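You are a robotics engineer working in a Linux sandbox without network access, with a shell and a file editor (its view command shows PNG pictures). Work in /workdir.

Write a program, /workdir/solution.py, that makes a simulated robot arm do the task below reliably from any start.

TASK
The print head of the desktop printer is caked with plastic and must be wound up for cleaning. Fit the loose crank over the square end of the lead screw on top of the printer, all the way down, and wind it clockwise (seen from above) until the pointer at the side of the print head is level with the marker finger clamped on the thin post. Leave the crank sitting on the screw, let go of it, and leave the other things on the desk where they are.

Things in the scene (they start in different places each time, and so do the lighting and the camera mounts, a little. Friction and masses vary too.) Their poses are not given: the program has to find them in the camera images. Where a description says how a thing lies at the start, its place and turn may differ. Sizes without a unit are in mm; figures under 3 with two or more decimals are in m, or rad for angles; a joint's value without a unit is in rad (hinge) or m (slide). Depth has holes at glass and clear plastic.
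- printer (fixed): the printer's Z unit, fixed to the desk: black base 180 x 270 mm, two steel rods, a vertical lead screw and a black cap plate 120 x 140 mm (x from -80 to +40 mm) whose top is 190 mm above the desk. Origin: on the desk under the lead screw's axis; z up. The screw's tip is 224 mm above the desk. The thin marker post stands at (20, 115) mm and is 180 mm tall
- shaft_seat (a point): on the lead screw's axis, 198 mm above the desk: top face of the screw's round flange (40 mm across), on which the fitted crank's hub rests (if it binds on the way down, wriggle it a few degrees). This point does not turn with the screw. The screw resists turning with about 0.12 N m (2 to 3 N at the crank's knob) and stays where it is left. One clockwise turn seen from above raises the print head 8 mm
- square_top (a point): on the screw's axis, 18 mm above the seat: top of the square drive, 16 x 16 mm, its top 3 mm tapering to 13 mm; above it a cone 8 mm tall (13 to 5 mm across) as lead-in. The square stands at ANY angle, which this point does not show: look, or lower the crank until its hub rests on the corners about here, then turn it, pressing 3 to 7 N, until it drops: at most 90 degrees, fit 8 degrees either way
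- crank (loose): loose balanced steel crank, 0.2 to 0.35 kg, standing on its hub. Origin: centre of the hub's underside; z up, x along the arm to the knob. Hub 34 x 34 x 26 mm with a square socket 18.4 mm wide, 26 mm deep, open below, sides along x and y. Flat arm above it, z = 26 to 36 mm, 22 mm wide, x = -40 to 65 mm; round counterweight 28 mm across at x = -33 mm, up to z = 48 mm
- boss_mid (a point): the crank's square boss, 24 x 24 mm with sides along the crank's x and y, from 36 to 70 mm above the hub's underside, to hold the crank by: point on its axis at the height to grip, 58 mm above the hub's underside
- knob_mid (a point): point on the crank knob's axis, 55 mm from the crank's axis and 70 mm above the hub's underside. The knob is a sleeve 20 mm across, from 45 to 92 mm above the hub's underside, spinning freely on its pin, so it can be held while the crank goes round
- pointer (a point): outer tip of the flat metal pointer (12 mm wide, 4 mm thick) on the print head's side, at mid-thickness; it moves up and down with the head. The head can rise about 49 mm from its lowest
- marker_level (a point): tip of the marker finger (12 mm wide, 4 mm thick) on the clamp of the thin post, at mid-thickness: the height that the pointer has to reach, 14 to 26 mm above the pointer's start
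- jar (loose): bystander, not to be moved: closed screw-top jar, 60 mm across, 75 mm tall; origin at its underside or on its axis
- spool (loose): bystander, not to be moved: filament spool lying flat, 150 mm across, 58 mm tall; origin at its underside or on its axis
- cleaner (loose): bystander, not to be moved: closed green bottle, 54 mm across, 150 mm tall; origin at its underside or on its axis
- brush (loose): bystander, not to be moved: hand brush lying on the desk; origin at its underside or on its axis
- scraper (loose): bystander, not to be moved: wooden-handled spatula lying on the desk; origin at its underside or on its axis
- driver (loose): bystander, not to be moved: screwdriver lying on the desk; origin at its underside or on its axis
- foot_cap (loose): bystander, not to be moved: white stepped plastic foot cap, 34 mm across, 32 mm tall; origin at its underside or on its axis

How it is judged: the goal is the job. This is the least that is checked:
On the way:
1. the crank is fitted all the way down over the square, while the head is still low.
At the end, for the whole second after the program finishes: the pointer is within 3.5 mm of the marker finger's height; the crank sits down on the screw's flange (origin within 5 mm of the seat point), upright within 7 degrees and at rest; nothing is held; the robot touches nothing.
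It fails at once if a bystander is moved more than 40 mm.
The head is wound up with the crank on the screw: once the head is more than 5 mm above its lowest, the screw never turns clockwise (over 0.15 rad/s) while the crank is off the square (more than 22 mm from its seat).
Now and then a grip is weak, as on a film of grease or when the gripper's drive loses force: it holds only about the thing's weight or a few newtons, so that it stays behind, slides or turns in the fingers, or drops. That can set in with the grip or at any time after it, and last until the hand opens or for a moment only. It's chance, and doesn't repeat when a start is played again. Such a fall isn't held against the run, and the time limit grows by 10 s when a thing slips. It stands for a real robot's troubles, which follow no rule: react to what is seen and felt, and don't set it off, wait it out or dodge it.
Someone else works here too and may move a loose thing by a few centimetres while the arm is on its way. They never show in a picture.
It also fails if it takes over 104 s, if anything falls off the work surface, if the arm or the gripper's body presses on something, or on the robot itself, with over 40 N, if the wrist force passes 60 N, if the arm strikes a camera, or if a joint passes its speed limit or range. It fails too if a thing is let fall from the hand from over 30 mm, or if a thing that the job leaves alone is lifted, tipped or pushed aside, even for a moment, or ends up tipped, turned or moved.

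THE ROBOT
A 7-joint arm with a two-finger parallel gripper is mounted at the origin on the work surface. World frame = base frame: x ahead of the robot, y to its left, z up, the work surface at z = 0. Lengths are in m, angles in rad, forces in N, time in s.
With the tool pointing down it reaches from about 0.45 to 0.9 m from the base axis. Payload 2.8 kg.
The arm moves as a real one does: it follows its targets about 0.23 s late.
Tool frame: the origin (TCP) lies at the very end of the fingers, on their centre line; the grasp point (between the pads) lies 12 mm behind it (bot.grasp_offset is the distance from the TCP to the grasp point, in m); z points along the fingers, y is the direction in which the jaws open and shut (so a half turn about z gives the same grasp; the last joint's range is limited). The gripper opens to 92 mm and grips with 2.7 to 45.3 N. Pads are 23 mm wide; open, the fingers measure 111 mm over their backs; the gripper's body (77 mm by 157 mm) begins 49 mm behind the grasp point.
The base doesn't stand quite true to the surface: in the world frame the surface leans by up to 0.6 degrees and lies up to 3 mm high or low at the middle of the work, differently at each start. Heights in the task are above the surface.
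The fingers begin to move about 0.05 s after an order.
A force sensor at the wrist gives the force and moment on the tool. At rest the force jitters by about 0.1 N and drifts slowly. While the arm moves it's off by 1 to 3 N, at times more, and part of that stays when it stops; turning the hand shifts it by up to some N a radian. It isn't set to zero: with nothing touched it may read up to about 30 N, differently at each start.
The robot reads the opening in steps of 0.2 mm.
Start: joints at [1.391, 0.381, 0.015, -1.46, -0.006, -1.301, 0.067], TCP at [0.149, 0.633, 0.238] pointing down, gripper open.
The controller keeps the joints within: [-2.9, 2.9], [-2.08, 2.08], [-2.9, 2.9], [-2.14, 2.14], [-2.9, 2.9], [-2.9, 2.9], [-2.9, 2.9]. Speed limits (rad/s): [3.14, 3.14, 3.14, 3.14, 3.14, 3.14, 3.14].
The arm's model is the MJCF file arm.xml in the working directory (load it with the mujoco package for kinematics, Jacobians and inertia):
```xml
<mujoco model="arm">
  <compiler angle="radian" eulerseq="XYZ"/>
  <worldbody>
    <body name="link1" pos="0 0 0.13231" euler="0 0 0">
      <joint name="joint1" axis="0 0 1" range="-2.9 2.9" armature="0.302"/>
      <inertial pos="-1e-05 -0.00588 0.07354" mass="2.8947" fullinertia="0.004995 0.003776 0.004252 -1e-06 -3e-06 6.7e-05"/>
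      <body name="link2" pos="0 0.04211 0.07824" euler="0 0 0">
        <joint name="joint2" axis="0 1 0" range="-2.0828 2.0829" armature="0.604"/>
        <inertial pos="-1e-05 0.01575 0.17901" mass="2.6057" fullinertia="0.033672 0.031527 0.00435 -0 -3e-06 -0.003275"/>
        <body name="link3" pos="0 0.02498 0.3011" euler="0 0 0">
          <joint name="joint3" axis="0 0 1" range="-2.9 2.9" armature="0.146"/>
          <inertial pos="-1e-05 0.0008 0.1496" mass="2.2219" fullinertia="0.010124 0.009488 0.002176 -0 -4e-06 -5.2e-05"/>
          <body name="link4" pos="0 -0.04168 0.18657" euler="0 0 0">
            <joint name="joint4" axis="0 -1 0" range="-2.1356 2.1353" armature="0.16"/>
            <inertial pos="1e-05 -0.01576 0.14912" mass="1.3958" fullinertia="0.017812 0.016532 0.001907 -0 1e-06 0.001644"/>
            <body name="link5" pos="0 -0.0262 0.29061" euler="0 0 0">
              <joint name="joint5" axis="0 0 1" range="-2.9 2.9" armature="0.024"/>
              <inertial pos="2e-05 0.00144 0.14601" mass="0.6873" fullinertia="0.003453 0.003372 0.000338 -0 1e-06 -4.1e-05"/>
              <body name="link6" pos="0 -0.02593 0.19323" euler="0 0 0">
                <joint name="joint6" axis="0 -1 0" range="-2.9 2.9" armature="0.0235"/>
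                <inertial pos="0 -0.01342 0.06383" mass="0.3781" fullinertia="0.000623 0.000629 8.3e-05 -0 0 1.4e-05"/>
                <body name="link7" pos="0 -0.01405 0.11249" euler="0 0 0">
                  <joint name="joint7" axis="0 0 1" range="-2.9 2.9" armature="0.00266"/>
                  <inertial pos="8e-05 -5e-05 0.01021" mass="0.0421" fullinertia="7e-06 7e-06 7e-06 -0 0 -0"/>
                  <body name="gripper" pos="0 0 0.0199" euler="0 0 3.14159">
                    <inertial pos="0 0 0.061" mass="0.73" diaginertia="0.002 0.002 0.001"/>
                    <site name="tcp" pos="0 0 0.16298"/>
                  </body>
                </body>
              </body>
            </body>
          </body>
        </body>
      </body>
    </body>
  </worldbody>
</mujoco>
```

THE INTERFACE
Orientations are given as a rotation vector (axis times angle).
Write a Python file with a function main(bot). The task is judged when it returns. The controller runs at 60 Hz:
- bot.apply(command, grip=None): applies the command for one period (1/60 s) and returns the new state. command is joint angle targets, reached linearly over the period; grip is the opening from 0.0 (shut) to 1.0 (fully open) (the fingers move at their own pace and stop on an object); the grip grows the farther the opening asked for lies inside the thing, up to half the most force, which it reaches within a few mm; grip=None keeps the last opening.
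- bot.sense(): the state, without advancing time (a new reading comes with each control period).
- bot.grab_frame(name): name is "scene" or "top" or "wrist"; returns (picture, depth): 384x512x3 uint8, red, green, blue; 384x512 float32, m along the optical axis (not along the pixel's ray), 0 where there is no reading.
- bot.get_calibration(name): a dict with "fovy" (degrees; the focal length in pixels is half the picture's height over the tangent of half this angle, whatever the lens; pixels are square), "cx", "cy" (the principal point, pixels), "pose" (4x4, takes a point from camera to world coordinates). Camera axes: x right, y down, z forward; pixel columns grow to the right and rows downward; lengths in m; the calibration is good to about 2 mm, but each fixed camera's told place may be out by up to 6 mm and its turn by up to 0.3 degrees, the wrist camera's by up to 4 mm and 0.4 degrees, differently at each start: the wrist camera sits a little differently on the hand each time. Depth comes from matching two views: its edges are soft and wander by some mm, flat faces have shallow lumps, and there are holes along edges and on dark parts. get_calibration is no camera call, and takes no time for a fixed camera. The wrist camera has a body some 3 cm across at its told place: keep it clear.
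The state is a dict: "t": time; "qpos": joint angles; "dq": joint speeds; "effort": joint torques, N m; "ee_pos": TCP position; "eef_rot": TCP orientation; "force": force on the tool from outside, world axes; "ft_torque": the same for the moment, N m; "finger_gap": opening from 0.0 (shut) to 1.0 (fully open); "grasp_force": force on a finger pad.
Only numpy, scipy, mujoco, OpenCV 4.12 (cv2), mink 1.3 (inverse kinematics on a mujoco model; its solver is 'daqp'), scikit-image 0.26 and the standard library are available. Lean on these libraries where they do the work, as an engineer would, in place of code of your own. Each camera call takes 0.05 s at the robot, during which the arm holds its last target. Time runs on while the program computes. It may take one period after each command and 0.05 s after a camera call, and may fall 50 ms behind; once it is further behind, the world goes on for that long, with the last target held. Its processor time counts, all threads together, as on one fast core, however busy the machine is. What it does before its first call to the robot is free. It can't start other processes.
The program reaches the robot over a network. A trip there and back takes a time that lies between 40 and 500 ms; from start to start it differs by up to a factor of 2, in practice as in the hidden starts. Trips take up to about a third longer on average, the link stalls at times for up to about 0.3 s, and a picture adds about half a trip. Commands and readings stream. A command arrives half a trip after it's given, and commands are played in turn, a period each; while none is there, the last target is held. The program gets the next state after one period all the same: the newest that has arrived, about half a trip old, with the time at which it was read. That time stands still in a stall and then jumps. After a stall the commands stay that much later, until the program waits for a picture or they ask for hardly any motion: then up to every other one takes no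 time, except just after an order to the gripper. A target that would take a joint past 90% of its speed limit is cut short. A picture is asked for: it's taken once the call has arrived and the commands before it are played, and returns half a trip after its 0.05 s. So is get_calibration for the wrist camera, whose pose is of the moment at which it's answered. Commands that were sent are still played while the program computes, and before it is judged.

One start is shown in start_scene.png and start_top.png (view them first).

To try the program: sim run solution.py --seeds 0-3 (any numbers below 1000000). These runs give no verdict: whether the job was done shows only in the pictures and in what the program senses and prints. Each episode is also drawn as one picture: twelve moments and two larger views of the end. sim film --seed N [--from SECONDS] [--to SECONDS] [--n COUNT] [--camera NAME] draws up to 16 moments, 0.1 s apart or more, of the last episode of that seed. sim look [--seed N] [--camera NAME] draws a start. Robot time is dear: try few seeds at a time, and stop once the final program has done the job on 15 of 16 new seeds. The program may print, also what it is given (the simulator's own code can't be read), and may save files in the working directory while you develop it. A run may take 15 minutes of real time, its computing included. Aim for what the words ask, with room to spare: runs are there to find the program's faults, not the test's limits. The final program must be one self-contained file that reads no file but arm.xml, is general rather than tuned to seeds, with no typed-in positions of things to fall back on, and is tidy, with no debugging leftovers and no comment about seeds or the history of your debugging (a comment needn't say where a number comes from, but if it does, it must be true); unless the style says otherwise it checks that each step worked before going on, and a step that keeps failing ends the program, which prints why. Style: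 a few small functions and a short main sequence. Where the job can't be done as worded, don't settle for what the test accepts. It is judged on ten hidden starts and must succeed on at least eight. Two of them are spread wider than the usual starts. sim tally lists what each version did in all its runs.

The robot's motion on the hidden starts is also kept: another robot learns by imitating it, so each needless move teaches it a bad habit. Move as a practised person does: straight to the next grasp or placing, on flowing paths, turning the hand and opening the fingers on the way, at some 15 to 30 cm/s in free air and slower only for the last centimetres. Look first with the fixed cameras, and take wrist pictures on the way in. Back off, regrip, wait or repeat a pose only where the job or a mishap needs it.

View /workdir/start_scene.png

View /workdir/start_top.png

```bash
cd /workdir; ls -la; sim --help; sim run --help; sim look --help; sim film --help; nproc; python -V
```

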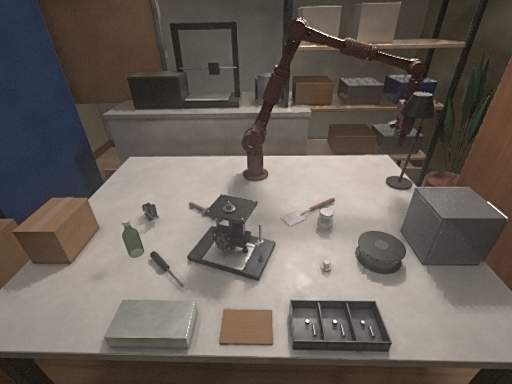

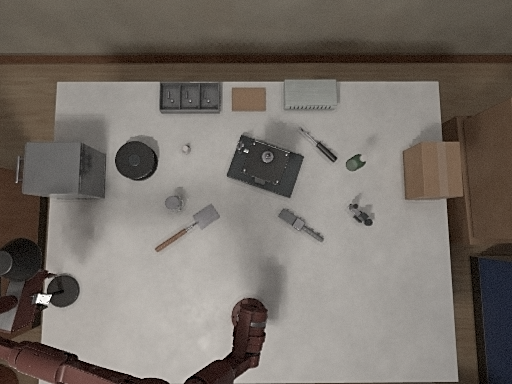

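```text
total 544
drwxr-xr-x  3 agent agent   4096 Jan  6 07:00 .
drwxr-xr-x 23 root  root    4096 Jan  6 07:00 ..
-rw-r--r--  1 agent agent   2398 Jan  1  1970 arm.xml
drwxr-xr-x  2 agent agent   4096 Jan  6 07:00 pics
-rw-r--r--  1 agent agent 258697 Jan  1  1970 start_scene.png
-rw-r--r--  1 agent agent 274875 Jan  1  1970 start_top.png
usage: sim [-h] {run,look,film,tally} ...

positional arguments:
  {run,look,film,tally}

options:
  -h, --help            show this help message and exit
usage: sim run [-h] [--seeds SEEDS] [--film] program

positional arguments:
  program

options:
  -h, --help     show this help message and exit
  --seeds SEEDS
  --film
usage: sim look [-h] [--seed SEED] [--camera CAMERA]

options:
  -h, --help       show this help message and exit
  --seed SEED
  --camera CAMERA
usage: sim film [-h] [--seed SEED] [--from START] [--to STOP] [--n N]
                [--camera CAMERA]

options:
  -h, --help       show this help message and exit
  --seed SEED
  --from START
  --to STOP
  --n N
  --camera CAMERA
4
Python 3.13.15
```

```bash
cd /workdir; mkdir -p data; cat > cap.py <<'E'
import numpy as np, pickle, time, os
def main(bot):
    d={}
    s=bot.sense(); print(s)
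    for n in ("top","scene","wrist"):
        im,dp=bot.grab_frame(n); c=bot.get_calibration(n); d[n]=(im,dp,c); print(n,c,bot.sense()['t'])
    d['s']=bot.sense()
    print([a for a in dir(bot) if not a.startswith('_')], bot.grasp_offset)
    k=len(os.listdir('data'))
    pickle.dump(d,open(f'data/c{k}.pkl','wb'))
E
sim run cap.py --seeds 0-1; ls data pics; sim tally
```

```text
seed 0: ran (2.38 s)
  peaks (forces smoothed over 0.04 s; joint_speed as a share of its limit): {'wrist_N': 0.01, 'joint_speed': 0.0}
  printed:
    {'t': 0.0, 'qpos': array([ 1.39030283,  0.38090646,  0.01772137, -1.45998783, -0.00583992,
           -1.29826569,  0.06836904]), 'dq': array([-0.0015691 , -0.00084977, -0.00105926,  0.00021068,  0.000436  ,
            0.00225407,  0.0002155 ]), 'effort': array([ -0.05859793, -25.1907204 ,  -1.00551661,  12.01014497,
            -0.84064355,  -0.02632665,   0.0496129 ]), 'ee_pos': array([0.14811766, 0.63379967, 0.23834029]), 'eef_rot': array([-2.46063314e+00, -1.94933075e+00, -1.87999503e-03]), 'force': array([  8.93552336,  17.24937558, -28.89750657]), 'ft_torque': array([ 0.44876331, -0.55024718, -0.19244582]), 'grasp_force': 0.0, 'finger_gap': 0.9990609303341342}
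    top {'fovy': 61.480985512294, 'cx': 253.3334831151466, 'cy': 190.30218942899995, 'pose': array([[-0.0073445 , -0.99513946,  0.09820141,  0.36609239],
           [-0.99996686,  0.00765393,  0.00277463, -0.01974603],
           [-0.00351277, -0.09817777, -0.99516269,  1.28170822],
           [ 0.        ,  0.        ,  0.        ,  1.        ]])} 0.2083
    scene {'fovy': 70.20287018945325, 'cx': 253.7046327694215, 'cy': 195.28685037621077, 'pose': array([[-0.0868706 ,  0.58272413, -0.80801367,  1.2904089 ],
           [ 0.99614262,  0.06089256, -0.06318204,  0.06336983],
           [ 0.01238432, -0.81038551, -0.58576612,  0.7389282 ],
           [ 0.        ,  0.        ,  0.        ,  1.        ]])} 0.5167
    wrist {'fovy': 52.058125349815754, 'cx': 259.94432325793025, 'cy': 191.9236444435362, 'pose': array([[ 0.97376556, -0.21658048, -0.06981071,  0.18956383],
           [-0.22754732, -0.92906119, -0.29166338,  0.70499889],
           [-0.00168982,  0.29989699, -0.95397009,  0.38378944],
           [ 0.        ,  0.        ,  0.        ,  1.        ]])} 1.0
    ['PlanningError', 'apply', 'get_calibration', 'grab_frame', 'grasp_offset', 'sense'] 0.0115
seed 1: ran (2.27 s)
  peaks (forces smoothed over 0.04 s; joint_speed as a share of its limit): {'wrist_N': 0.29, 'joint_speed': 0.0}
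  printed:
    {'t': 0.0, 'qpos': array([ 1.39333404,  0.38369886,  0.01771798, -1.4599983 , -0.00575891,
           -1.29828885,  0.06853724]), 'dq': array([-1.87279446e-04, -7.88617129e-05,  2.85394484e-03,  1.84807458e-03,
            1.18108298e-03,  8.92815275e-04, -7.69224518e-04]), 'effort': array([ -0.26585259, -20.95155135,  -1.12286631,  12.09201983,
            -0.81515103,  -0.15265723,   0.04154959]), 'ee_pos': array([0.14618625, 0.63431061, 0.23651702]), 'eef_rot': array([-2.45928266e+00, -1.95394455e+00,  1.53668333e-03]), 'force': array([  2.58952107, -16.39064546,  -7.45016432]), 'ft_torque': array([-0.18725047,  0.03617743, -0.16849151]), 'grasp_force': 0.0, 'finger_gap': 0.9990609303341342}
    top {'fovy': 61.480985512294, 'cx': 253.3334831151466, 'cy': 190.30218942899995, 'pose': array([[-2.01066706e-02, -9.94823606e-01,  9.96078045e-02,
             3.59138351e-01],
           [-9.99795484e-01,  2.02228960e-02,  1.57175306e-04,
            -1.32634328e-03],
           [-2.17071998e-03, -9.95842728e-02, -9.95026764e-01,
             1.30097660e+00],
           [ 0.00000000e+00,  0.00000000e+00,  0.00000000e+00,
             1.00000000e+00]])} 0.2083
    scene {'fovy': 70.20287018945325, 'cx': 253.7046327694215, 'cy': 195.28685037621077, 'pose': array([[-0.05116295,  0.55726851, -0.82875458,  1.29881383],
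           [ 0.99865741,  0.03528442, -0.03792603,  0.04644766],
           [ 0.00810714, -0.82958232, -0.55832558,  0.6906362 ],
           [ 0.        ,  0.        ,  0.        ,  1.        ]])} 0.4417
    wrist {'fovy': 52.058125349815754, 'cx': 259.94432325793025, 'cy': 191.9236444435362, 'pose': array([[ 0.97440077, -0.21384236, -0.06938719,  0.18758798],
           [-0.22481325, -0.92881864, -0.29454191,  0.70601637],
           [-0.00146258,  0.30260103, -0.95311619,  0.38174754],
           [ 0.        ,  0.        ,  0.        ,  1.        ]])} 0.8917
    ['PlanningError', 'apply', 'get_calibration', 'grab_frame', 'grasp_offset', 'sense'] 0.0115
2 run
data:
c0.pkl
c1.pkl

pics:
version 1, cap.py: 2 runs, on seeds 0-1; peak wrist force 0 N, highest fall 0 mm, largest shift of a thing to be left alone 0 mm
The program as it stands hasn't run.
```

```bash
cd /workdir; for s in 2 3 4 5; do sim look --seed $s; done; sim look --seed 0 --camera wrist; ls -la pics; cat > viz.py <<'E'
import numpy as np, pickle, cv2
def cloud(dp,c):
    f=192/np.tan(np.radians(c['fovy'])/2)
    v,u=np.mgrid[:384,:512]
    P=np.stack([(u-c['cx'])/f*dp,(v-c['cy'])/f*dp,dp],-1)
    return P@c['pose'][:3,:3].T+c['pose'][:3,3]
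def hm(im,dp,c,lo=-0.01,hi=0.24):
    P=cloud(dp,c); h=np.clip((P[...,2]-lo)/(hi-lo),0,1)
    o=cv2.applyColorMap((h*255).astype(np.uint8),cv2.COLORMAP_TURBO); o[dp==0]=0
    return o
if __name__=='__main__':
  for k in (0,1):
    d=pickle.load(open(f'data/c{k}.pkl','rb'))
    rows=[]
    for n,(y0,y1,x0,x1) in (('top',(100,260,130,400)),('scene',(160,320,100,370))):
        im,dp,c=d[n]
        rows.append(np.hstack([cv2.resize(a[y0:y1,x0:x1],None,fx=3.5,fy=3.5,interpolation=cv2.INTER_CUBIC) for a in (im[...,::-1],hm(im,dp,c))]))
    cv2.imwrite(f'v{k}.png',np.vstack(rows))
E
python viz.py
```

View /workdir/v0.png

View /workdir/v1.png

```text
picture: /workdir/pics/look_1.png
picture: /workdir/pics/look_2.png
picture: /workdir/pics/look_3.png
picture: /workdir/pics/look_4.png
picture: /workdir/pics/look_5.png
total 1304
drwxr-xr-x 2 agent agent   4096 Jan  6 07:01 .
drwxr-xr-x 4 agent agent   4096 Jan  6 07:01 ..
-rw-r--r-- 1 agent agent 266263 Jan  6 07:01 look_1.png
-rw-r--r-- 1 agent agent 262893 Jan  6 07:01 look_2.png
-rw-r--r-- 1 agent agent 264196 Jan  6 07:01 look_3.png
-rw-r--r-- 1 agent agent 270971 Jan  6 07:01 look_4.png
-rw-r--r-- 1 agent agent 245889 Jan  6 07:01 look_5.png
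```

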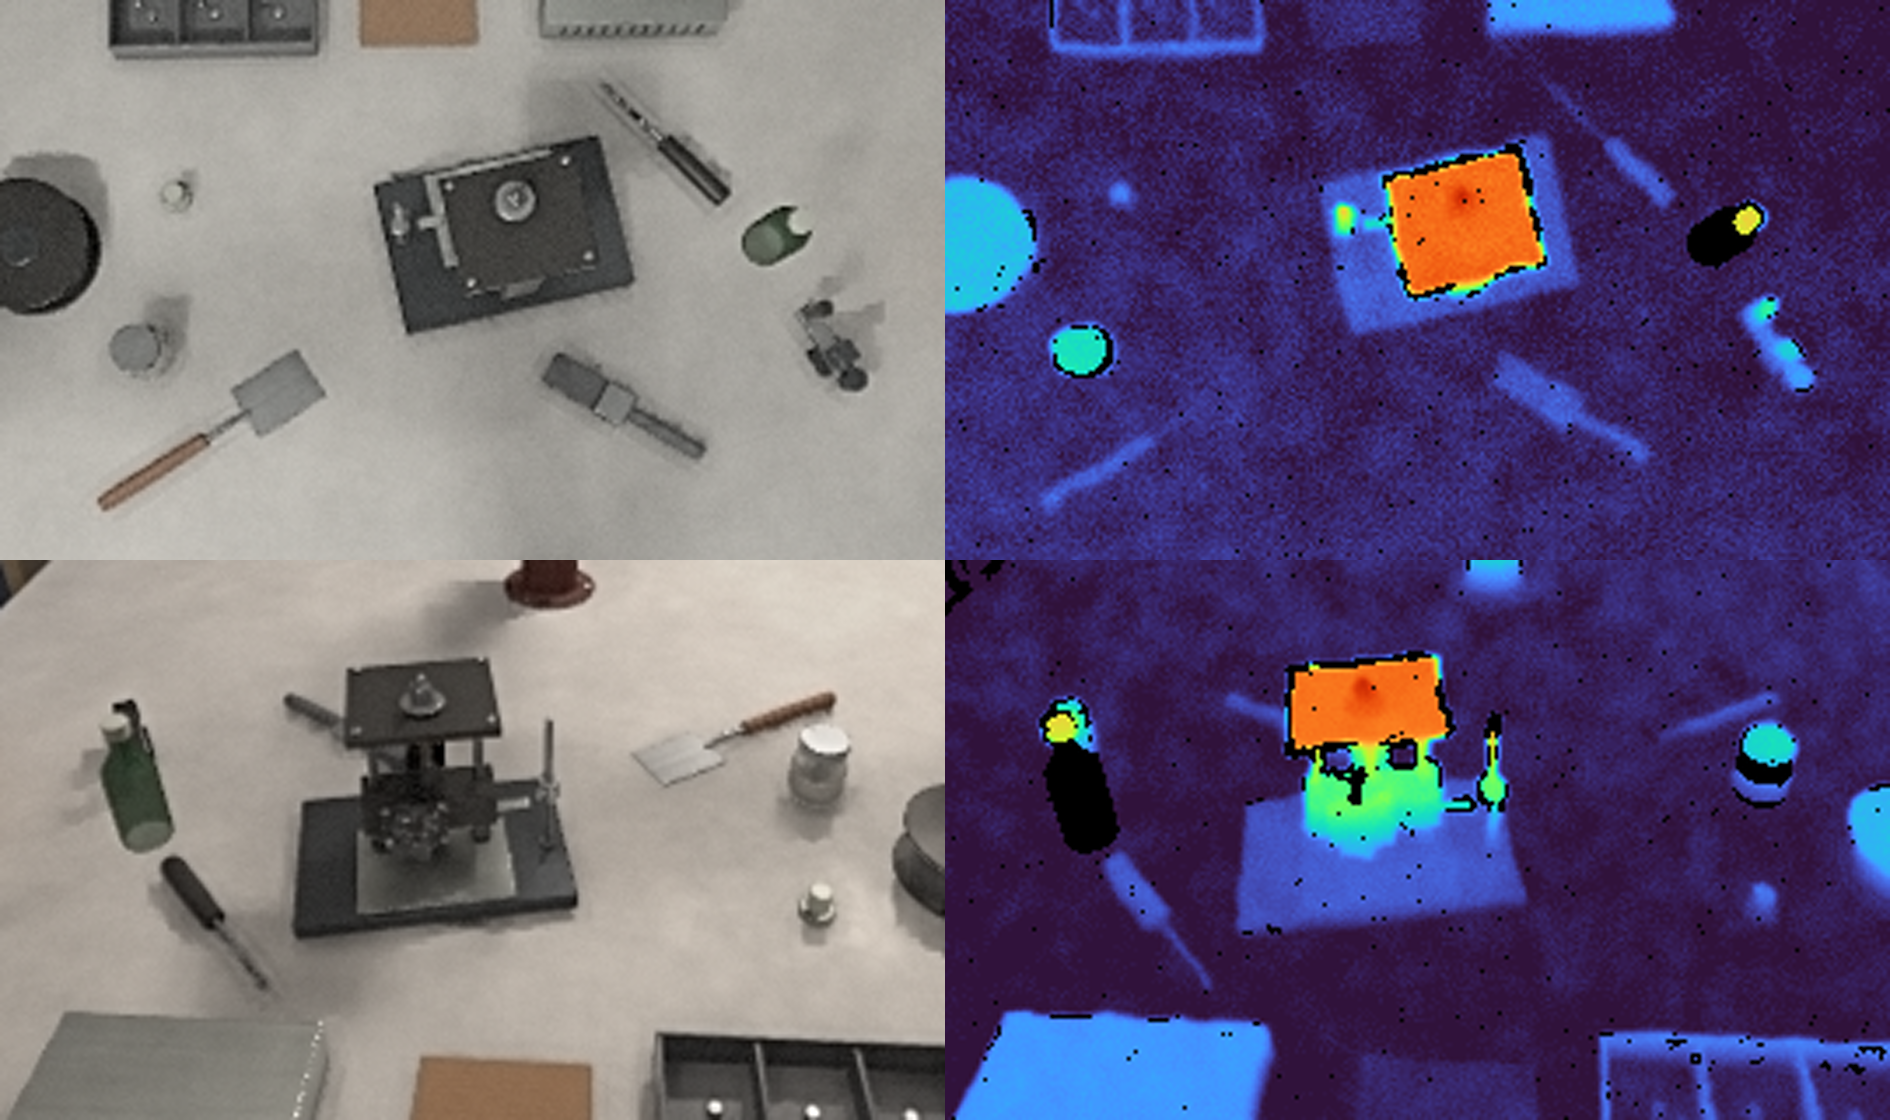

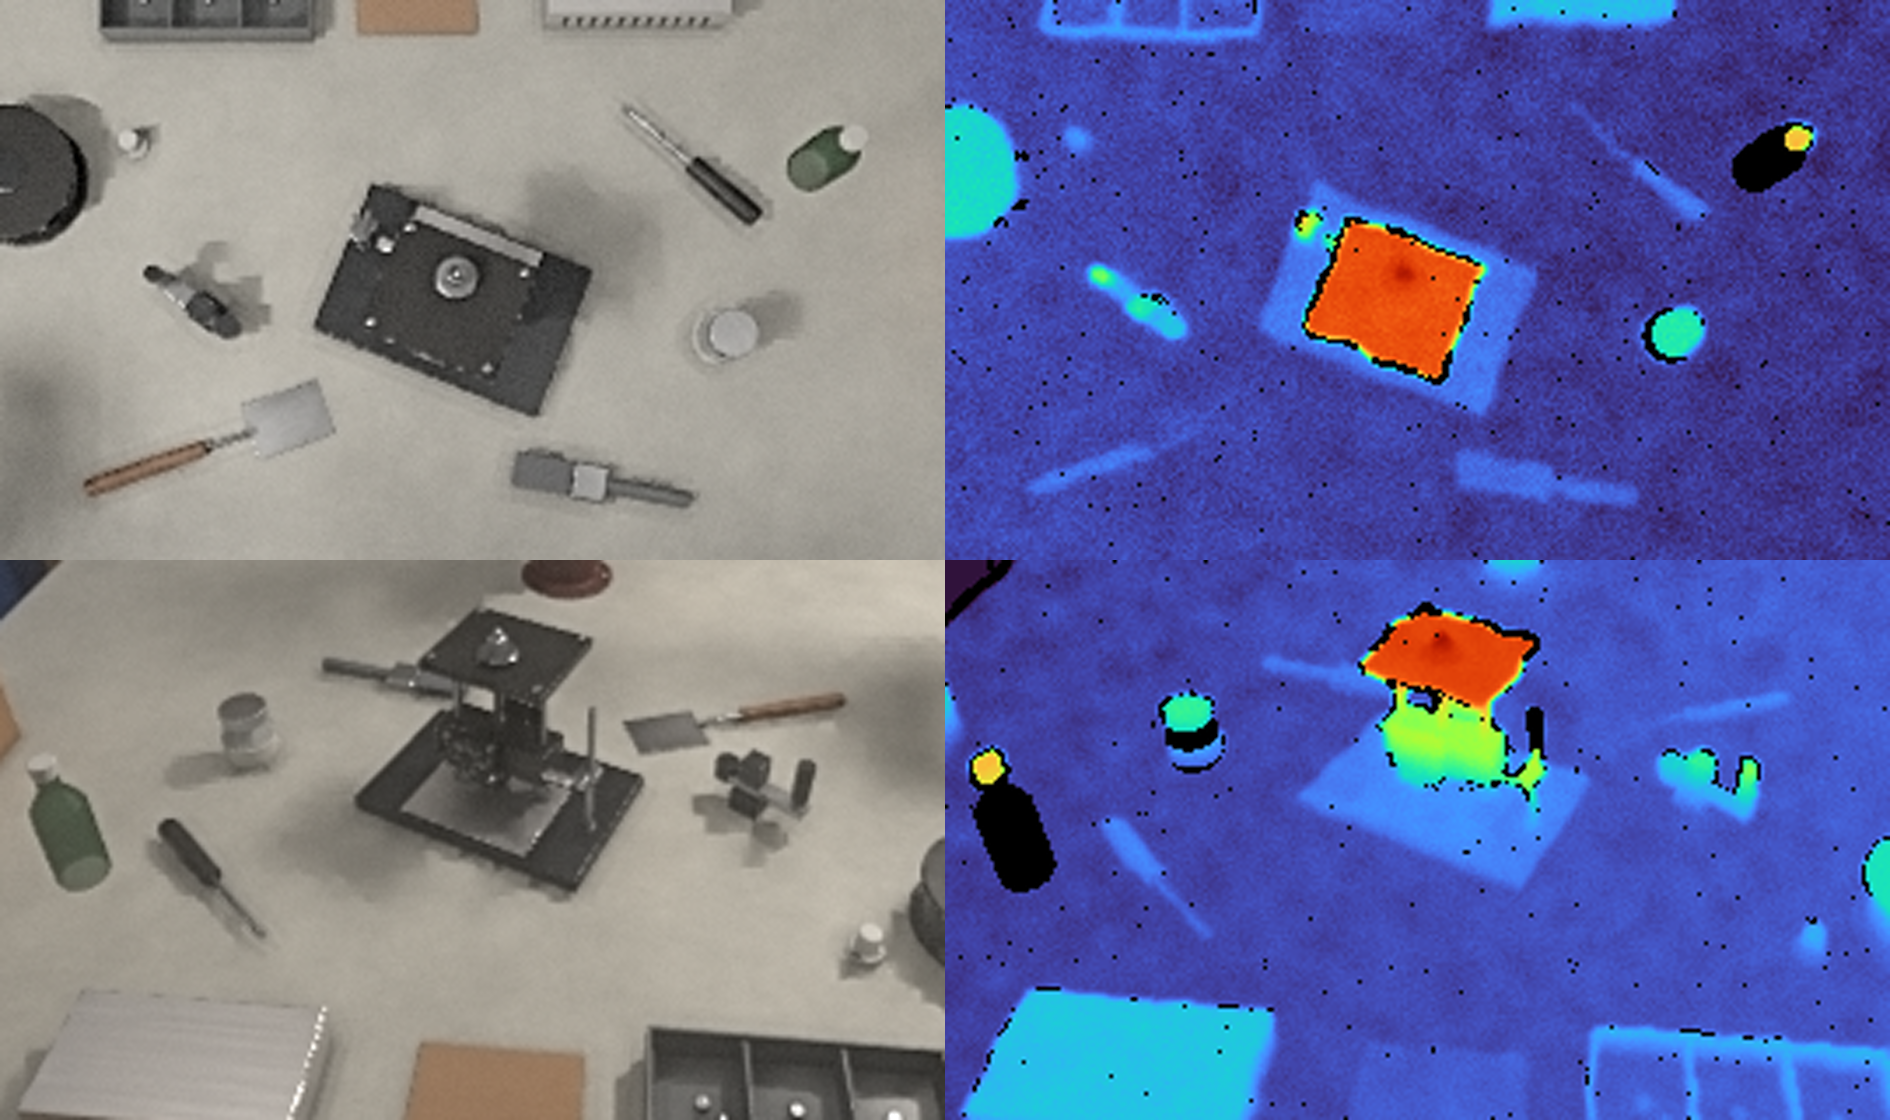

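```bash
cd /workdir; python -c "
import cv2,numpy as np
I=[cv2.imread(f'pics/look_{i}.png') for i in range(1,6)]
print([i.shape for i in I])
cv2.imwrite('v.png',np.vstack([np.hstack(I[:3]),np.hstack(I[3:]+[I[0]*0])]))
"
cat > t.py <<'E'
from viz import *
from scipy.spatial.transform import Rotation as R
np.set_printoptions(precision=4,suppress=True)
for k in (0,1):
    d=pickle.load(open(f'data/c{k}.pkl','rb'))
    s=d['s'];T=np.eye(4);T[:3,:3]=R.from_rotvec(s['eef_rot']).as_matrix();T[:3,3]=s['ee_pos']
    print(T);print(np.linalg.inv(T)@d['wrist'][2]['pose'])
    for n in ('top','scene','wrist'):
        im,dp,c=d[n];P=cloud(dp,c)[dp>0]
        m=(abs(P[:,2])<.03)&(P[:,0]>.15)&(P[:,0]<.8)&(abs(P[:,1])<(.45 if n!='wrist' else .7))
        Q=P[m]
        for i in range(5):
            A=np.c_[Q[:,0]-.55,Q[:,1],np.ones(len(Q))];co=np.linalg.lstsq(A,Q[:,2],rcond=None)[0];r=Q[:,2]-A@co;Q=Q[abs(r)<2.5*r.std()]
        print(n,co,r.std())
        if n!='wrist':
            m=(P[:,2]>.17)&(P[:,2]<.23)&(P[:,0]>.35)&(P[:,0]<.8)&(abs(P[:,1])<.2); print('  cap',np.median(P[m],0))
E
python t.py
```

View /workdir/v.png

```text
[(384, 512, 3), (384, 512, 3), (384, 512, 3), (384, 512, 3), (384, 512, 3)]
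[[ 0.2261  0.9741 -0.0009  0.1463]
 [ 0.9741 -0.2261 -0.0001  0.6343]
 [-0.0003 -0.0009 -1.      0.2366]
 [ 0.      0.      0.      1.    ]]
[[ 0.0013 -0.9532 -0.3023  0.0791]
 [ 1.      0.0014 -0.0002  0.0239]
 [ 0.0006 -0.3023  0.9532 -0.1452]
 [ 0.      0.      0.      1.    ]]
top [-0.0095  0.0049 -0.0048] 0.003081061740599963
  cap [ 0.5644 -0.0881  0.1846]
scene [-0.0075  0.0026 -0.0075] 0.0019233979416994418
  cap [ 0.5887 -0.0931  0.1821]
wrist [-0.0131 -0.0018  0.0011] 0.0007378582572124106
[[ 0.2288  0.9735 -0.0005  0.1481]
 [ 0.9735 -0.2288  0.0027  0.6338]
 [ 0.0025 -0.0011 -1.      0.2384]
 [ 0.      0.      0.      1.    ]]
[[ 0.0013 -0.9532 -0.3023  0.0791]
 [ 1.      0.0014 -0.0002  0.0239]
 [ 0.0006 -0.3023  0.9532 -0.1452]
 [ 0.      0.      0.      1.    ]]
top [-0.001   0.0071  0.0056] 0.002844584118258383
  cap [ 0.4913 -0.0325  0.1948]
scene [-0.0042  0.0096  0.0108] 0.0018879469898714454
  cap [ 0.5081 -0.032   0.1997]
wrist [-0.0089  0.0057  0.0027] 0.0007347814946792281
```

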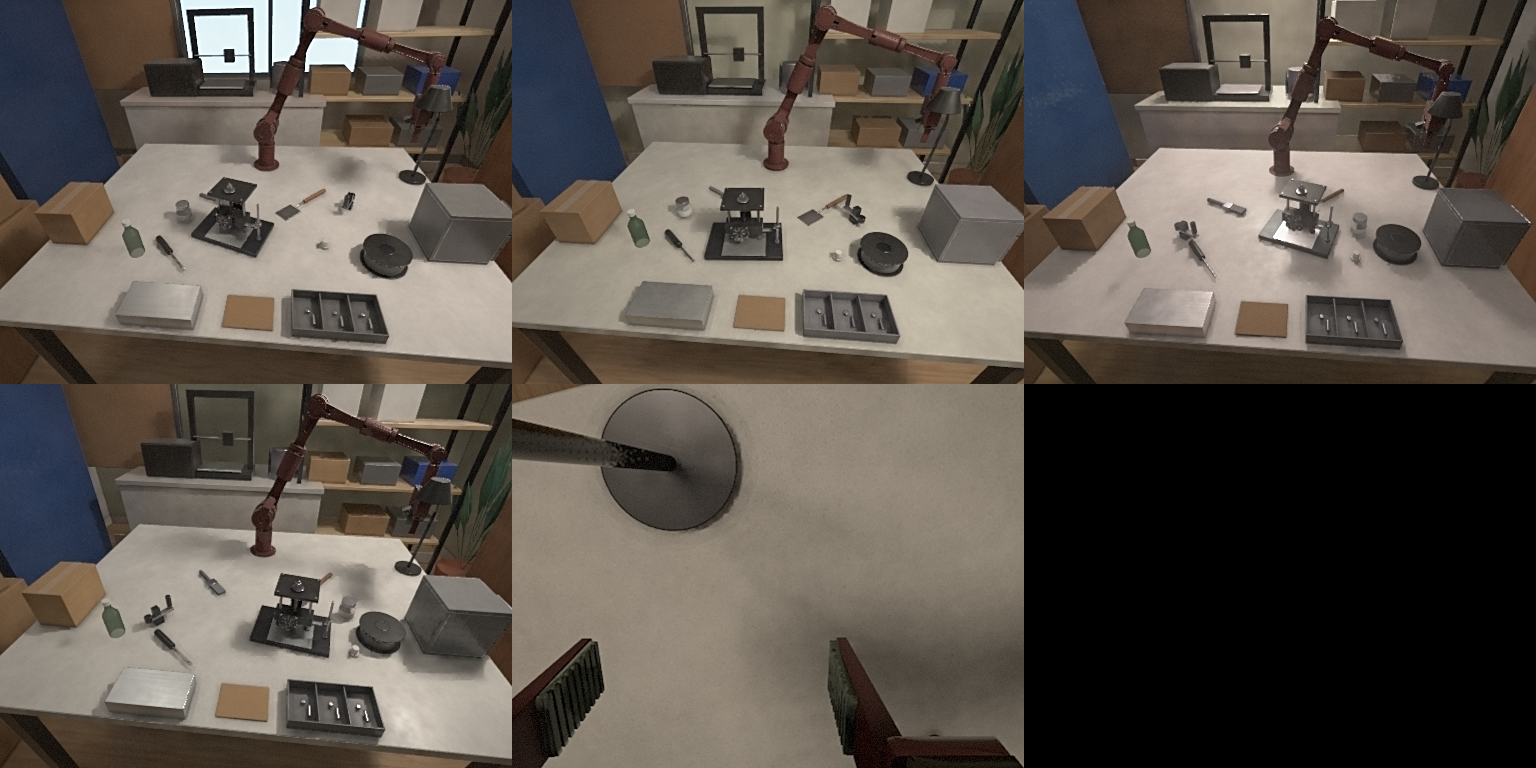

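```bash
cd /workdir; cat > t.py <<'E'
from viz import *
out=[]
for k in (0,1):
    d=pickle.load(open(f'data/c{k}.pkl','rb'))
    H=np.zeros((550,900),np.float32)
    for n in ('top','scene','wrist'):
        im,dp,c=d[n];P=cloud(dp,c)[dp>0]
        P=P[P[:,2]<.6]
        r=((0.95-P[:,0])/.002).astype(int);cc=((0.9-P[:,1])/.002).astype(int);m=(r>=0)&(r<550)&(cc>=0)&(cc<900)
        np.maximum.at(H,(r[m],cc[m]),P[m,2]+.02)
    H=cv2.dilate(H,np.ones((2,2)))
    o=cv2.applyColorMap((np.clip(H/.6,0,1)*255).astype(np.uint8),cv2.COLORMAP_TURBO)
    for r in (.45,.65): cv2.circle(o,(450,475),int(r/.002),(255,255,255))
    out.append(o)
cv2.imwrite('v.png',np.hstack(out))
E
python t.py
```

View /workdir/v.png

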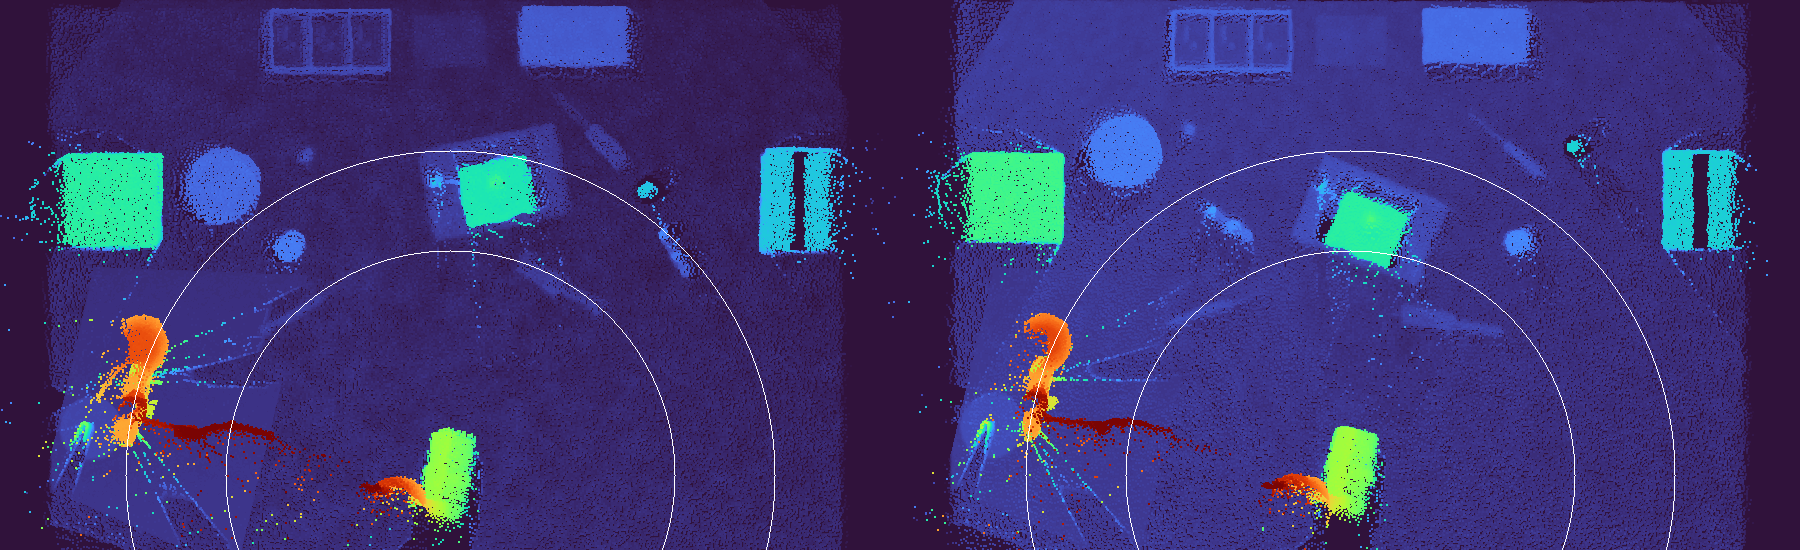

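```bash
cd /workdir; cat > t.py <<'E'
from viz import *
out=[]
for k in (0,1):
    d=pickle.load(open(f'data/c{k}.pkl','rb'))
    o=np.zeros((600,1200,3),np.uint8)
    for n,col in (('top',(0,255,0)),('scene',(0,0,255)),('wrist',(255,100,0))):
        im,dp,c=d[n];P=cloud(dp,c)[dp>0]
        P=P[(P[:,2]<.6)&(P[:,2]>.1)&(P[:,1]>.35)&(P[:,1]<.9)&(P[:,0]>-.1)&(P[:,0]<.45)]
        for p in P:
            cv2.circle(o,(int((p[0]+.1)*1000),int((.6-p[2])*1000)),1,col)
            cv2.circle(o,(600+int((p[0]+.1)*1000),int((.9-p[1])*1000)),1,col)
    o[::100]=90;o[:,::100]=90
    out.append(o)
cv2.imwrite('v.png',np.vstack(out))
E
python t.py
```

View /workdir/v.png

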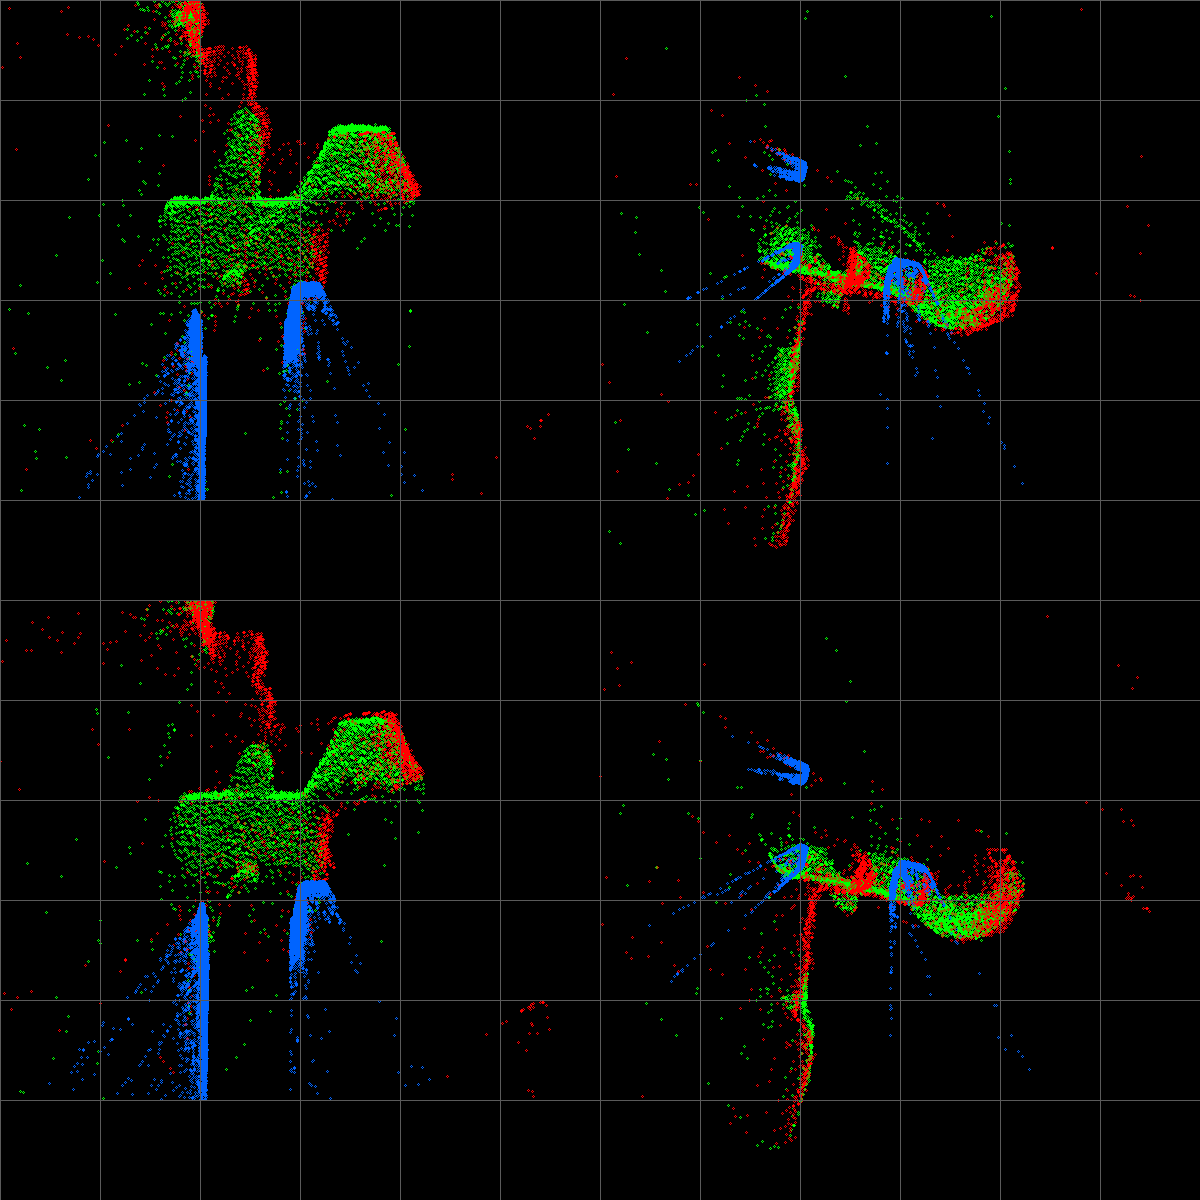

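```bash
cd /workdir; cat > base.py <<'E'
import cv2
import mink
import mujoco
import numpy as np
from scipy import ndimage
from scipy.interpolate import BSpline
from scipy.optimize import least_squares
from scipy.spatial.transform import Rotation

DT = 1 / 60
def wrap(a, period=2*np.pi): return (a + period/2) % period - period/2
def rot_z(a):
    c, s = np.cos(a), np.sin(a)
    return np.array([[c, -s, 0], [s, c, 0], [0, 0, 1.0]])
def down(yaw): return rot_z(yaw) @ np.diag([1.0, -1, -1])

class Arm:
    def __init__(self, bot):
        model = mujoco.MjModel.from_xml_path("arm.xml")
        self.config = mink.Configuration(model)
        self.task = mink.FrameTask("tcp", "site", 1.0, 0.5)
        self.posture = mink.PostureTask(model, [0,0,0.02,0,0,0,0])
        self.posture.set_target(np.zeros(7))
        self.limits = [mink.ConfigurationLimit(model)]
        self.bot = bot
        self.state = bot.sense()
        self.config.update(self.state["qpos"])
        self.target = self.pose()
        self.log=[]
    def pose(self):
        x = Rotation.from_rotvec(self.state["eef_rot"]).as_matrix()[:, 0]
        return np.r_[self.state["ee_pos"], np.arctan2(x[1], x[0])]
    def step(self, target, grip=None):
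        self.target = np.array(target, float)
        self.task.set_target(mink.SE3.from_rotation_and_translation(mink.SO3.from_matrix(down(target[3])), self.target[:3]))
        for _ in range(2):
            v = mink.solve_ik(self.config, [self.task, self.posture], DT, "daqp", 1e-6, limits=self.limits)
            self.config.integrate_inplace(v, DT)
        self.state = self.bot.apply(self.config.q, grip)
        self.log.append((self.target.copy(),self.config.q.copy(),self.state))
    def hold(self,t,grip=None):
        for _ in range(round(t/DT)): self.step(self.target,grip)
    def move(self, *pts, speed=0.28, grip=None):
        pts = np.array([self.target, *pts]); k=min(len(pts)-1,2)
        knots=np.r_[[0]*k,np.linspace(0,1,len(pts)-k+1),[1]*k]
        path=BSpline(knots,pts,k)(np.linspace(0,1,200))
        s=np.r_[0,np.cumsum(np.linalg.norm(np.diff(path,axis=0)*[1,1,1,.15],axis=1))]
        n=max(int(s[-1]/speed/DT),4); v=np.convolve(np.ones(n),np.hanning(min(30,n+8)))
        for d in np.cumsum(v)/v.sum()*s[-1]:
            self.step([np.interp(d,s,c) for c in path.T],grip)

def cloud(dp,c):
    f=192/np.tan(np.radians(c['fovy'])/2)
    v,u=np.mgrid[:384,:512]
    P=np.stack([(u-c['cx'])/f*dp,(v-c['cy'])/f*dp,dp],-1)
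    return P@c['pose'][:3,:3].T+c['pose'][:3,3]
def level(P):
    Q=P[(abs(P[:,2])<.03)&(P[:,0]>.15)&(P[:,0]<.8)&(abs(P[:,1])<.55)][::7]
    for i in range(5):
        A=np.c_[Q[:,:2],np.ones(len(Q))];co=np.linalg.lstsq(A,Q[:,2],rcond=None)[0];r=Q[:,2]-A@co;Q=Q[abs(r)<2.5*r.std()]
    P=P.copy();P[:,2]-=P[:,:2]@co[:2]+co[2]
    return P
def blobs(P,lo,hi,cell=.006):
    P=P[(P[:,2]>lo)&(P[:,2]<hi)&(P[:,0]>.2)&(P[:,0]<.9)&(abs(P[:,1])<.6)]
    ij=((P[:,:2]-P[:,:2].min(0))/cell).astype(int); g=np.zeros(ij.max(0)+1,bool); g[tuple(ij.T)]=1
    lab,n=ndimage.label(g,np.ones((3,3))); l=lab[tuple(ij.T)]
    return [P[l==i] for i in range(1,n+1) if (l==i).sum()>30]
def coarse(dp,c):
    P=level(cloud(dp,c)[dp>0]); pr=cr=None
    for b in blobs(P,.175,.24):
        ctr,sz,a=cv2.minAreaRect(b[:,:2].astype(np.float32))
        print('hi',np.round(ctr,3),np.round(sz,3),a,len(b))
        if .1<min(sz) and max(sz)<.165:
            yaw=wrap(np.radians(a),np.pi/2); pr=np.r_[np.array(ctr)+.02*rot_z(yaw)[:2,0],yaw]
    for b in blobs(P,.024,.3):
        ctr,sz,a=cv2.minAreaRect(b[:,:2].astype(np.float32))
        print('lo',np.round(ctr,3),np.round(sz,3),a,len(b),b[:,2].max().round(3))
        if .09<max(sz)<.135 and min(sz)<.055 and .05<b[:,2].max()<.11:
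            yaw=np.radians(a)+(0 if sz[0]>sz[1] else np.pi/2); x=(b[:,:2]-ctr)@rot_z(yaw)[:2,0]
            if b[x>.035,2].max()<b[x<-.035,2].max(): yaw+=np.pi
            cr=np.r_[np.array(ctr)-.009*rot_z(yaw)[:2,0],wrap(yaw)]
    return pr,cr
E
cat > t.py <<'E'
from base import *
import pickle
for k in (0,1):
    d=pickle.load(open(f'data/c{k}.pkl','rb')); print(coarse(*d['top'][1:]))
E
python t.py
cat base.py > ex1.py; cat >> ex1.py <<'E'
import pickle,os
def main(bot):
    arm=Arm(bot); d={'w':[]}
    for n in ('top','scene'): d[n]=(*bot.grab_frame(n),bot.get_calibration(n))
    pr,cr=coarse(*d['top'][1:]); d['pr']=pr; d['cr']=cr; print(pr,cr)
    def snap(tag):
        arm.hold(.4); im,dp=bot.grab_frame('wrist'); s=bot.sense(); d['w'].append((tag,im,dp,bot.get_calibration('wrist'),s,arm.target.copy()))
    try:
        p0=arm.target.copy(); p1=p0.copy(); p1[:2]*=.42/.65
        def at(x,y,z,yaw): return np.r_[pr[:2]+(rot_z(pr[2])@[x,y,0])[:2],z,pr[2]+yaw]
        arm.move(p1,[.35,.25,.3,p0[3]],at(0,.05,.26,np.pi/2)); snap('a')
        arm.move(at(0,0.05,.26,np.pi/2+.7)); snap('b')
        arm.move(at(-.02,0.09,.26,0)); snap('c')
        arm.move(at(-.03,0.0,.26,0)); snap('d')
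        az=np.arctan2(cr[1],cr[0]); yaw=az+wrap(cr[2]-az,np.pi)
        arm.move(np.r_[cr[:2],.3,yaw],np.r_[cr[:2],.15,yaw]); snap('crank')
    finally:
        d['log']=arm.log
        pickle.dump(d,open(f'data/e{len(os.listdir("data"))}.pkl','wb'))
E
sim run ex1.py --seeds 0-1 | grep -v -e '  lo ' -e '  hi '; ls data pics
```

```text
hi [0.547 0.592] [0.015 0.175] 89.91119384765625 344
hi [ 0.566 -0.089] [0.117 0.137] 12.157212257385254 1187
lo [ 0.446 -0.452] [0.11  0.039] 23.20030403137207 200 0.091
lo [0.458 0.333] [0.07  0.058] 88.19352722167969 176 0.081
lo [0.546 0.592] [0.016 0.179] 89.91119384765625 1203 0.205
lo [ 0.583 -0.081] [0.165 0.257] 10.560569763183594 1691 0.22
lo [0.582 0.468] [0.157 0.157] 17.753318786621094 1177 0.068
lo [ 0.571 -0.389] [0.022 0.031] 38.0422477722168 43 0.155
lo [0.82  0.252] [0.245 0.032] 88.580810546875 126 0.036
lo [ 0.858 -0.243] [0.083 0.217] 0.07435611635446548 1092 0.06
(array([ 0.58580299, -0.08449323,  0.21218338]), array([ 0.43748647, -0.45570204,  0.40492169]))
hi [ 0.493 -0.032] [0.136 0.118] 67.31636047363281 1277
hi [0.555 0.587] [0.026 0.178] 89.92100524902344 529
lo [ 0.519 -0.02 ] [0.239 0.167] 70.0192642211914 1766 0.217
lo [ 0.469 -0.344] [0.053 0.067] 15.552486419677734 174 0.08
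lo [0.508 0.252] [0.128 0.034] 58.184959411621094 217 0.094
lo [0.561 0.587] [0.026 0.192] 89.92100524902344 1587 0.205
lo [0.656 0.462] [0.154 0.151] 5.7806525230407715 1191 0.069
lo [ 0.666 -0.456] [0.024 0.049] 27.46915054321289 44 0.156
lo [0.823 0.25 ] [0.241 0.077] 70.45881652832031 182 0.038
lo [ 0.861 -0.254] [0.209 0.077] 89.69859313964844 1064 0.06
(array([ 0.51188519, -0.03948097, -0.3959042 ]), array([0.50296495, 0.24403178, 1.01551912]))
seed 0: ran (14.74 s)
  peaks (forces smoothed over 0.04 s; joint_speed as a share of its limit): {'wrist_N': 1.54, 'joint_speed': 0.62}
  printed:
    [ 0.51188519 -0.03948097 -0.3959042 ] [0.50296495 0.24403178 1.01551912]
seed 1: ran (15.16 s)
  peaks (forces smoothed over 0.04 s; joint_speed as a share of its limit): {'wrist_N': 1.59, 'joint_speed': 0.62}
  printed:
    [ 0.58580299 -0.08449323  0.21218338] [ 0.43748647 -0.45570204  0.40492169]
seed 0 drawn, picture: /workdir/pics/film_4_0.png
seed 1 drawn, picture: /workdir/pics/film_4_1.png
2 run
data:
c0.pkl
c1.pkl
e2.pkl
e3.pkl

pics:
film_4_0.png
film_4_1.png
look_1.png
look_2.png
look_3.png
look_4.png
look_5.png
```

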